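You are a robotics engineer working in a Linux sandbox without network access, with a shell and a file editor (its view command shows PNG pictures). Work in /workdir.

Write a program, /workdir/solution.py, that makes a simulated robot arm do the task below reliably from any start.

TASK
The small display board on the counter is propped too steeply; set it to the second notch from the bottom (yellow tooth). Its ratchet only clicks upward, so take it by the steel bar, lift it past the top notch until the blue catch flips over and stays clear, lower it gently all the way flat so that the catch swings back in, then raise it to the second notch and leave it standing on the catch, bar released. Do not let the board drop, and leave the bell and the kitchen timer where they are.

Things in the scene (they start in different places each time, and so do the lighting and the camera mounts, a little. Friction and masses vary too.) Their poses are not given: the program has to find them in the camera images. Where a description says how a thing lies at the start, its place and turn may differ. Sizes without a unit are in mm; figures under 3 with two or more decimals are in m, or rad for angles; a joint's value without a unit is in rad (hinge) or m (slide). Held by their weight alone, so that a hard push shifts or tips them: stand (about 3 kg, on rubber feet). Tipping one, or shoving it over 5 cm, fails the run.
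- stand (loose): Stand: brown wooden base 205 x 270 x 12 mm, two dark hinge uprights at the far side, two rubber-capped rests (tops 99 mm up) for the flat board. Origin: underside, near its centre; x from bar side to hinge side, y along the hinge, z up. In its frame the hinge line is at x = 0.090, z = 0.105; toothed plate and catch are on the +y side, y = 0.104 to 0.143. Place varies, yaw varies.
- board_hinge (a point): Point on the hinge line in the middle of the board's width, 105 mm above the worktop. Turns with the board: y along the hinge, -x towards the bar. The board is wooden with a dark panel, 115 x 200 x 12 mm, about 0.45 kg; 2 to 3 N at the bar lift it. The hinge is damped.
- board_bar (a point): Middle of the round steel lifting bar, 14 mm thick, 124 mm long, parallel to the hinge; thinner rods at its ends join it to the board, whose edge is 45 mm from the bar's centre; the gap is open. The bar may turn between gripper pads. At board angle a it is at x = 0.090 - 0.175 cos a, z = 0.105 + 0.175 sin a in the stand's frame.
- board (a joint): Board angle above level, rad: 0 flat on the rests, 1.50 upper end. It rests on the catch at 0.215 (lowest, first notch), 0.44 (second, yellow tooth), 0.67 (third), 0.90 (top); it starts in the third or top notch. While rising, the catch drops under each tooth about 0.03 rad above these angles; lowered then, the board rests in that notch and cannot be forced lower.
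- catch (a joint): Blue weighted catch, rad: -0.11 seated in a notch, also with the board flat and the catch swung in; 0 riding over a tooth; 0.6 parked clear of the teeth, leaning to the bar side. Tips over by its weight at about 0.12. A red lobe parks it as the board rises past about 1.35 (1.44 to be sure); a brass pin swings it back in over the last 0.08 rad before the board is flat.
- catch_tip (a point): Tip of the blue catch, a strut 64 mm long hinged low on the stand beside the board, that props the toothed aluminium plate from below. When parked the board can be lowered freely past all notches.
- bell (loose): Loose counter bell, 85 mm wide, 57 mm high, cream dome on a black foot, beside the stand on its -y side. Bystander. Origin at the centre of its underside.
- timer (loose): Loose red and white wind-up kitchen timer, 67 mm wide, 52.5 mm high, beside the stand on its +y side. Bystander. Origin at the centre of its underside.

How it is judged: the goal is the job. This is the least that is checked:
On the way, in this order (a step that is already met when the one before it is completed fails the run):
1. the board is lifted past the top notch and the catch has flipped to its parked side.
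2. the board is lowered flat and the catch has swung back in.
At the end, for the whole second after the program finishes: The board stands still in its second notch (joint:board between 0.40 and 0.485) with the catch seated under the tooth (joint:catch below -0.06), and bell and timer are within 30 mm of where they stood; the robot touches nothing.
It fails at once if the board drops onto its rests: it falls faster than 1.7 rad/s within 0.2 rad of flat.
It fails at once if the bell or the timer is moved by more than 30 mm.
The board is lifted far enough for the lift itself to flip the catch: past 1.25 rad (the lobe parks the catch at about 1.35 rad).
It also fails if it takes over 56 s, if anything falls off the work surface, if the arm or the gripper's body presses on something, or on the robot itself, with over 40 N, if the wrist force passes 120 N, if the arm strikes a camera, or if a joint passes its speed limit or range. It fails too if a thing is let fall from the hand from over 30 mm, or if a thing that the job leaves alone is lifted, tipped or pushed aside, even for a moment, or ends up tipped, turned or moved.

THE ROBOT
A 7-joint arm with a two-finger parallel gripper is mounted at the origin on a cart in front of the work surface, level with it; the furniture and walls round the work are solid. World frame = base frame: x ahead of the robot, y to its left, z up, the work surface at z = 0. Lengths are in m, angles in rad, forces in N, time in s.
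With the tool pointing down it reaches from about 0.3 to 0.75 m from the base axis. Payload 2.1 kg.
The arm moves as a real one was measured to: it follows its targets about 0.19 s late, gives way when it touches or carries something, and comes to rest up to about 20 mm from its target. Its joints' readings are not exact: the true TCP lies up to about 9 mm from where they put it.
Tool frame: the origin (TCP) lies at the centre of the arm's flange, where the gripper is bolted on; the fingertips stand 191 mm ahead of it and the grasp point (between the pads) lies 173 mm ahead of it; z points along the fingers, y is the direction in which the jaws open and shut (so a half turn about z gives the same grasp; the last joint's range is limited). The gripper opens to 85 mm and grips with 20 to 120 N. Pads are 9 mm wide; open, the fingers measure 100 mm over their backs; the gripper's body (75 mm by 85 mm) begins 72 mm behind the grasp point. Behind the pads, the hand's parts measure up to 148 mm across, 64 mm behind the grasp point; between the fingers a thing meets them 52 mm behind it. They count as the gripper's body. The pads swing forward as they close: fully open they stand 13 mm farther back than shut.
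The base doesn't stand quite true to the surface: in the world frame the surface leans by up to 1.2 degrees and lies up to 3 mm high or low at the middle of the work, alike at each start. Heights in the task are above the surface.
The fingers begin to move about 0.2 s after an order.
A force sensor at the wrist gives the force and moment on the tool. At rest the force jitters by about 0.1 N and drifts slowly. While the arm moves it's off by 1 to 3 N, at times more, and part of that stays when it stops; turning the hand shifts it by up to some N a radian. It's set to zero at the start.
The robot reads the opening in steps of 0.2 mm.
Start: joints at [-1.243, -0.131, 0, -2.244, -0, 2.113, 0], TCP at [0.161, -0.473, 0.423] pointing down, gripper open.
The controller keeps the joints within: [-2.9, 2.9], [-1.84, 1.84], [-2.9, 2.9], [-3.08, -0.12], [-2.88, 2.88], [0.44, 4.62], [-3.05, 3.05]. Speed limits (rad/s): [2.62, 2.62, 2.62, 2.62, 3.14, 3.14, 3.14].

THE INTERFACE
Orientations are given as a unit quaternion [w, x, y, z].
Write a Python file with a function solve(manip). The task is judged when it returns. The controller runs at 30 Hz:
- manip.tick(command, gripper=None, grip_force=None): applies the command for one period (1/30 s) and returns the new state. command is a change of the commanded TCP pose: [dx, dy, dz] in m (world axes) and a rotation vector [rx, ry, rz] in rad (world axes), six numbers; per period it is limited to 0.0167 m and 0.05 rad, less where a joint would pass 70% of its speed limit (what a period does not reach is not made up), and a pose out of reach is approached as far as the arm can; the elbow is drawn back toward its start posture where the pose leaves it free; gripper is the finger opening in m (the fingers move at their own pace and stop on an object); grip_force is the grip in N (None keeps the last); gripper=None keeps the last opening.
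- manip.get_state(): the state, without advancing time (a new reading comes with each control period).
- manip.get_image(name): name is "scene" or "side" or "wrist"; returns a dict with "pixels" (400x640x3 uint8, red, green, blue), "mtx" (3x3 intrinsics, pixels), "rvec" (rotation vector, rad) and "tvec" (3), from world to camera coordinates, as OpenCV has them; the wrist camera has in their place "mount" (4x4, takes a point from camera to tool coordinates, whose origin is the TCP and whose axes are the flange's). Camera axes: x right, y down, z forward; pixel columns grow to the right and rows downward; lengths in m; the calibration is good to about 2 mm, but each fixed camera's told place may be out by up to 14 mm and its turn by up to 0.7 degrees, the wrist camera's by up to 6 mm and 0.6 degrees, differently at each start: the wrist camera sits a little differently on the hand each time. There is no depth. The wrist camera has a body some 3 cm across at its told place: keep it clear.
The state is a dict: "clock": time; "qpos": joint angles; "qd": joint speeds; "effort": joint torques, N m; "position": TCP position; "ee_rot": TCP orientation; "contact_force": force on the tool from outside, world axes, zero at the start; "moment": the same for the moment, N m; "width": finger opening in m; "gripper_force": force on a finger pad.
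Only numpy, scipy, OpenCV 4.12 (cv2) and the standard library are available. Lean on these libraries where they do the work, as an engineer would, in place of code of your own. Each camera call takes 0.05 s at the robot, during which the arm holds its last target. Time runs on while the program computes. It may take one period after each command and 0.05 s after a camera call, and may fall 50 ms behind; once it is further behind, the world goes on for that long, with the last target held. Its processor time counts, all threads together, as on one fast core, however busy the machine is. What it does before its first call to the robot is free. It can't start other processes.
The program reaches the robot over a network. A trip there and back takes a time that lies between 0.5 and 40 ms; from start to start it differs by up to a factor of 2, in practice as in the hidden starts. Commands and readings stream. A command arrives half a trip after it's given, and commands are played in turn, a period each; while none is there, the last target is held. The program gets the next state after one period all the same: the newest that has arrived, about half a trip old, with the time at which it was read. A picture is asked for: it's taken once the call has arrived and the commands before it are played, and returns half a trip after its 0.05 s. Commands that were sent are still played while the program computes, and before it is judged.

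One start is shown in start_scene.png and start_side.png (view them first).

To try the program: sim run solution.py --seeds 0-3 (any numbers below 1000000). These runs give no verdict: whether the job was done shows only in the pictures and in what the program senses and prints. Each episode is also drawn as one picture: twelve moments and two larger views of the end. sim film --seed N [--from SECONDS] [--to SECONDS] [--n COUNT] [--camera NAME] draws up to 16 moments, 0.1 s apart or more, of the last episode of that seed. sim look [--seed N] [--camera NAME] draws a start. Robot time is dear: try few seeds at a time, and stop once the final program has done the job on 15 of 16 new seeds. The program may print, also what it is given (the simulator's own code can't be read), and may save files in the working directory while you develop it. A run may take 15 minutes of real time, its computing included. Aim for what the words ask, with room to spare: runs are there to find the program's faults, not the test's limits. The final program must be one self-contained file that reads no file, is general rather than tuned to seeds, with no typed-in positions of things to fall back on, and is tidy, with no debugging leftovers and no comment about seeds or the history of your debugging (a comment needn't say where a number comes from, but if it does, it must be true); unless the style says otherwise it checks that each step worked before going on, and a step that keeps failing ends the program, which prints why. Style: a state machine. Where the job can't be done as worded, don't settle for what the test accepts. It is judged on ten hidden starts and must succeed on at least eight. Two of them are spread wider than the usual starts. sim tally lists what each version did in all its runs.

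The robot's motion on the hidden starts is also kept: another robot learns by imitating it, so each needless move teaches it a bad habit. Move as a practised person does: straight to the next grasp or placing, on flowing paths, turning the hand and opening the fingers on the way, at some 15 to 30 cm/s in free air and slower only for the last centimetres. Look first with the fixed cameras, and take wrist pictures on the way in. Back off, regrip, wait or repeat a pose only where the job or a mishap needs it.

View /workdir/start_scene.png

View /workdir/start_side.png

```bash
cd /workdir; ls -la; sim --help; sim run --help; sim look --help; sim film --help; nproc; python3 -V
```

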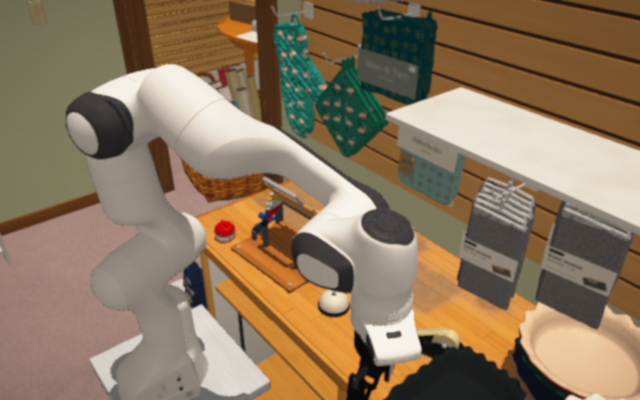

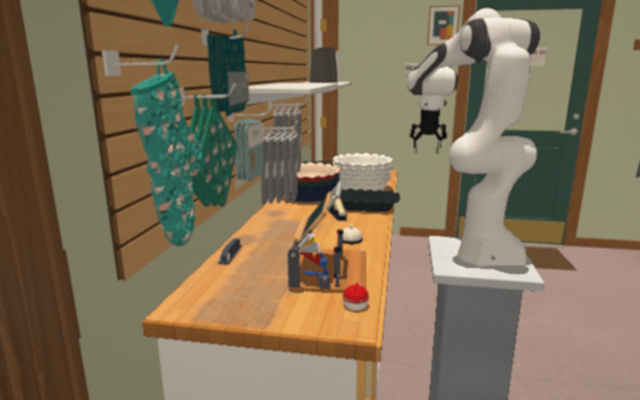

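```text
total 676
drwxr-xr-x  3 agent agent   4096 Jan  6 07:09 .
drwxr-xr-x 23 root  root    4096 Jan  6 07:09 ..
drwxr-xr-x  2 agent agent   4096 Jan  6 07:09 pics
-rw-r--r--  1 agent agent 322671 Jan  1  1970 start_scene.png
-rw-r--r--  1 agent agent 354804 Jan  1  1970 start_side.png
usage: sim [-h] {run,look,film,tally} ...

positional arguments:
  {run,look,film,tally}

options:
  -h, --help            show this help message and exit
usage: sim run [-h] [--seeds SEEDS] [--film] program

positional arguments:
  program

options:
  -h, --help     show this help message and exit
  --seeds SEEDS
  --film
usage: sim look [-h] [--seed SEED] [--camera CAMERA]

options:
  -h, --help       show this help message and exit
  --seed SEED
  --camera CAMERA
usage: sim film [-h] [--seed SEED] [--from START] [--to STOP] [--n N]
                [--camera CAMERA]

options:
  -h, --help       show this help message and exit
  --seed SEED
  --from START
  --to STOP
  --n N
  --camera CAMERA
4
Python 3.13.15
```

```bash
cd /workdir; for s in 0 1 2; do sim look --seed $s; done; sim look --seed 0 --camera wrist; ls pics; sim tally
```

```text
picture: /workdir/pics/look_1.png
picture: /workdir/pics/look_2.png
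picture: /workdir/pics/look_3.png
picture: /workdir/pics/look_4.png
look_1.png
look_2.png
look_3.png
look_4.png
no runs yet
```

View /workdir/pics/look_1.png

View /workdir/pics/look_2.png

View /workdir/pics/look_4.png

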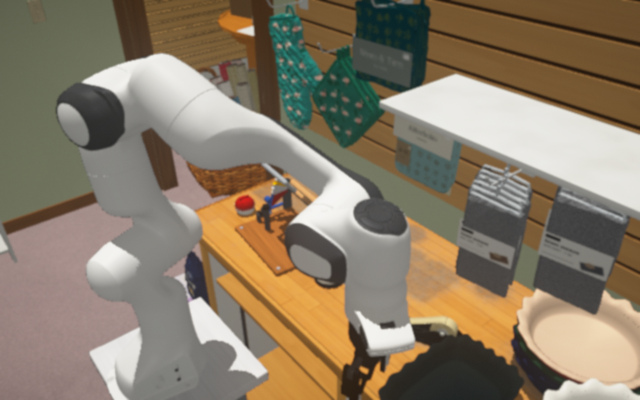

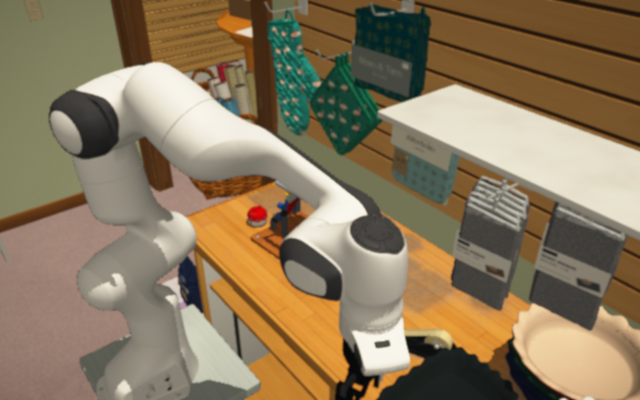

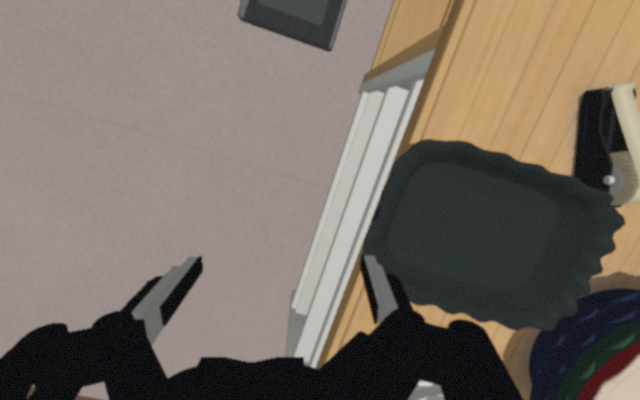

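```bash
cd /workdir; mkdir -p data; cat > probe0.py <<'E'
import numpy as np, pickle, glob, cv2
def solve(manip):
    d={n:manip.get_image(n) for n in("scene","side","wrist")}
    d['state']=manip.get_state()
    k=len(glob.glob('data/s*.pkl'))
    import time,os
    pickle.dump(d,open(f'data/s{time.time_ns()}.pkl','wb'))
    np.set_printoptions(precision=4,suppress=True)
    for n in("scene","side"):
        R=cv2.Rodrigues(np.array(d[n]['rvec']))[0]
        print(n,np.array(d[n]['mtx']).ravel(),-R.T@np.ravel(d[n]['tvec']),R[2])
    print(np.array(d['wrist']['mtx']),np.array(d['wrist']['mount']),d['state'])
E
time sim run probe0.py --seeds 0-5; ls data pics
```

```text
seed 0: ran (1.52 s)
  peaks (forces smoothed over 0.04 s; joint_speed as a share of its limit): {'wrist_N': 0.05, 'joint_speed': 0.0}
  printed:
    scene [547.8377   0.     314.2212   0.     547.8377 209.2081   0.       0.
       1.    ] [-0.2547 -0.8871  1.0112] [ 0.4998  0.6573 -0.5641]
    side [447.4812   0.     321.8424   0.     447.4812 199.8573   0.       0.
       1.    ] [0.2643 1.3603 0.5183] [ 0.1769 -0.9451 -0.2746]
    [[320.3139   0.     320.6717]
     [  0.     320.3139 195.3127]
     [  0.       0.       1.    ]] [[ 0.0008  0.9591  0.2832 -0.0798]
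     [-1.      0.0008  0.0001 -0.0231]
     [-0.0001 -0.2832  0.9591  0.0195]
     [ 0.      0.      0.      1.    ]] {'clock': 0.2083, 'qpos': array([-1.243 , -0.1285, -0.    , -2.2449,  0.    ,  2.1126, -0.    ]), 'qd': array([ 0.0002, -0.0002,  0.0007, -0.0003,  0.0006, -0.0003,  0.0006]), 'effort': array([  0.3601, -27.0037,   0.2755,  23.4769,   0.6968,   2.494 ,
            -0.0218]), 'position': array([ 0.161 , -0.4734,  0.4208]), 'ee_rot': array([-0.0011,  0.813 , -0.5822, -0.0015]), 'contact_force': array([-0.0703,  0.0417,  0.0739]), 'moment': array([ 0.0032, -0.0014,  0.0033]), 'gripper_force': 0.0, 'width': 0.085466}
seed 1: ran (1.52 s)
  peaks (forces smoothed over 0.04 s; joint_speed as a share of its limit): {'wrist_N': 0.05, 'joint_speed': 0.0}
  printed:
    scene [547.8377   0.     314.2212   0.     547.8377 209.2081   0.       0.
       1.    ] [-0.2351 -0.8665  1.0058] [ 0.5065  0.6553 -0.5604]
    side [447.4812   0.     321.8424   0.     447.4812 199.8573   0.       0.
       1.    ] [0.2824 1.3646 0.5422] [ 0.156  -0.9441 -0.2904]
    [[320.3139   0.     320.6717]
     [  0.     320.3139 195.3127]
     [  0.       0.       1.    ]] [[ 0.0008  0.9591  0.2832 -0.0798]
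     [-1.      0.0008  0.0001 -0.0231]
     [-0.0001 -0.2832  0.9591  0.0195]
     [ 0.      0.      0.      1.    ]] {'clock': 0.2167, 'qpos': array([-1.2429, -0.1284, -0.0001, -2.2449,  0.0001,  2.1127,  0.    ]), 'qd': array([ 0.0007,  0.0003,  0.0002, -0.0002, -0.0011, -0.0002,  0.0005]), 'effort': array([  0.3555, -26.995 ,   0.2691,  23.4867,   0.6843,   2.4822,
            -0.0238]), 'position': array([ 0.161 , -0.4734,  0.4208]), 'ee_rot': array([-0.0011,  0.813 , -0.5823, -0.0015]), 'contact_force': array([-0.002 ,  0.0386,  0.1239]), 'moment': array([ 0.0003,  0.0056, -0.005 ]), 'gripper_force': 0.0, 'width': 0.085466}
seed 2: ran (1.52 s)
  peaks (forces smoothed over 0.04 s; joint_speed as a share of its limit): {'wrist_N': 0.05, 'joint_speed': 0.0}
  printed:
    scene [547.8377   0.     314.2212   0.     547.8377 209.2081   0.       0.
       1.    ] [-0.2619 -0.881   1.0119] [ 0.5029  0.6545 -0.5646]
    side [447.4812   0.     321.8424   0.     447.4812 199.8573   0.       0.
       1.    ] [0.2897 1.3645 0.5387] [ 0.182  -0.941  -0.2854]
    [[320.3139   0.     320.6717]
     [  0.     320.3139 195.3127]
     [  0.       0.       1.    ]] [[ 0.0008  0.9591  0.2832 -0.0798]
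     [-1.      0.0008  0.0001 -0.0231]
     [-0.0001 -0.2832  0.9591  0.0195]
     [ 0.      0.      0.      1.    ]] {'clock': 0.2083, 'qpos': array([-1.243 , -0.1285,  0.    , -2.2449,  0.    ,  2.1127, -0.0001]), 'qd': array([ 0.001 ,  0.0008, -0.0001,  0.0002, -0.0002,  0.0003,  0.0005]), 'effort': array([  0.3538, -26.9953,   0.2804,  23.4739,   0.6869,   2.4913,
            -0.0247]), 'position': array([ 0.161 , -0.4734,  0.4209]), 'ee_rot': array([-0.0011,  0.813 , -0.5822, -0.0015]), 'contact_force': array([-0.0554, -0.0027, -0.0082]), 'moment': array([ 0.0017, -0.0034,  0.0055]), 'gripper_force': 0.0, 'width': 0.085466}
seed 3: ran (1.52 s)
  peaks (forces smoothed over 0.04 s; joint_speed as a share of its limit): {'wrist_N': 0.05, 'joint_speed': 0.0}
  printed:
    scene [547.8377   0.     314.2212   0.     547.8377 209.2081   0.       0.
       1.    ] [-0.2497 -0.8675  1.0165] [ 0.4959  0.6592 -0.5653]
    side [447.4812   0.     321.8424   0.     447.4812 199.8573   0.       0.
       1.    ] [0.264  1.3656 0.537 ] [ 0.186  -0.9412 -0.2821]
    [[320.3139   0.     320.6717]
     [  0.     320.3139 195.3127]
     [  0.       0.       1.    ]] [[ 0.0008  0.9591  0.2832 -0.0798]
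     [-1.      0.0008  0.0001 -0.0231]
     [-0.0001 -0.2832  0.9591  0.0195]
     [ 0.      0.      0.      1.    ]] {'clock': 0.2167, 'qpos': array([-1.243 , -0.1284, -0.0001, -2.2449, -0.    ,  2.1126,  0.    ]), 'qd': array([ 0.0001,  0.0003, -0.0005,  0.0003, -0.0005,  0.0003, -0.0003]), 'effort': array([  0.3533, -26.9935,   0.2766,  23.4822,   0.693 ,   2.4888,
            -0.0315]), 'position': array([ 0.1609, -0.4734,  0.4208]), 'ee_rot': array([-0.0011,  0.813 , -0.5823, -0.0016]), 'contact_force': array([0.0347, 0.0786, 0.0557]), 'moment': array([0.0022, 0.0036, 0.0021]), 'gripper_force': 0.0, 'width': 0.085466}
seed 4: ran (1.54 s)
  peaks (forces smoothed over 0.04 s; joint_speed as a share of its limit): {'wrist_N': 0.05, 'joint_speed': 0.0}
  printed:
    scene [547.8377   0.     314.2212   0.     547.8377 209.2081   0.       0.
       1.    ] [-0.2438 -0.859   1.0347] [ 0.4956  0.6418 -0.5851]
    side [447.4812   0.     321.8424   0.     447.4812 199.8573   0.       0.
       1.    ] [0.2711 1.3631 0.5432] [ 0.1858 -0.9415 -0.2813]
    [[320.3139   0.     320.6717]
     [  0.     320.3139 195.3127]
     [  0.       0.       1.    ]] [[ 0.0008  0.9591  0.2832 -0.0798]
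     [-1.      0.0008  0.0001 -0.0231]
     [-0.0001 -0.2832  0.9591  0.0195]
     [ 0.      0.      0.      1.    ]] {'clock': 0.225, 'qpos': array([-1.243 , -0.1285, -0.    , -2.2449,  0.    ,  2.1127,  0.    ]), 'qd': array([ 0.0002, -0.0003,  0.0013, -0.0002,  0.0002, -0.0015, -0.0005]), 'effort': array([  0.357 , -26.9893,   0.2791,  23.4859,   0.6921,   2.4919,
            -0.022 ]), 'position': array([ 0.161 , -0.4734,  0.4208]), 'ee_rot': array([-0.0011,  0.813 , -0.5823, -0.0015]), 'contact_force': array([0.0919, 0.0001, 0.1298]), 'moment': array([0.0013, 0.0039, 0.0017]), 'gripper_force': 0.0, 'width': 0.085466}
seed 5: ran (1.55 s)
  peaks (forces smoothed over 0.04 s; joint_speed as a share of its limit): {'wrist_N': 0.05, 'joint_speed': 0.0}
  printed:
    scene [547.8377   0.     314.2212   0.     547.8377 209.2081   0.       0.
       1.    ] [-0.244  -0.8544  1.0087] [ 0.5123  0.6534 -0.5573]
    side [447.4812   0.     321.8424   0.     447.4812 199.8573   0.       0.
       1.    ] [0.2888 1.3536 0.5326] [ 0.1635 -0.9427 -0.2907]
    [[320.3139   0.     320.6717]
     [  0.     320.3139 195.3127]
     [  0.       0.       1.    ]] [[ 0.0008  0.9591  0.2832 -0.0798]
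     [-1.      0.0008  0.0001 -0.0231]
     [-0.0001 -0.2832  0.9591  0.0195]
     [ 0.      0.      0.      1.    ]] {'clock': 0.2333, 'qpos': array([-1.243 , -0.1284, -0.    , -2.2449,  0.    ,  2.1127,  0.    ]), 'qd': array([-0.0002,  0.0005,  0.0003, -0.0001,  0.    ,  0.0002,  0.0005]), 'effort': array([  0.3588, -26.9955,   0.2729,  23.4843,   0.6881,   2.4947,
            -0.0222]), 'position': array([ 0.1609, -0.4734,  0.4208]), 'ee_rot': array([-0.0011,  0.813 , -0.5823, -0.0015]), 'contact_force': array([ 0.0899, -0.0196,  0.018 ]), 'moment': array([-0.0096, -0.0031,  0.0044]), 'gripper_force': 0.0, 'width': 0.085466}
6 run
data:
s1799219553443830206.pkl
s1799219553527908361.pkl
s1799219553562615499.pkl
s1799219554358409882.pkl
s1799219558667412955.pkl
s1799219558715743312.pkl

pics:
look_1.png
look_2.png
look_3.png
look_4.png

real	0m10.237s
user	0m0.024s
sys	0m0.008s
```

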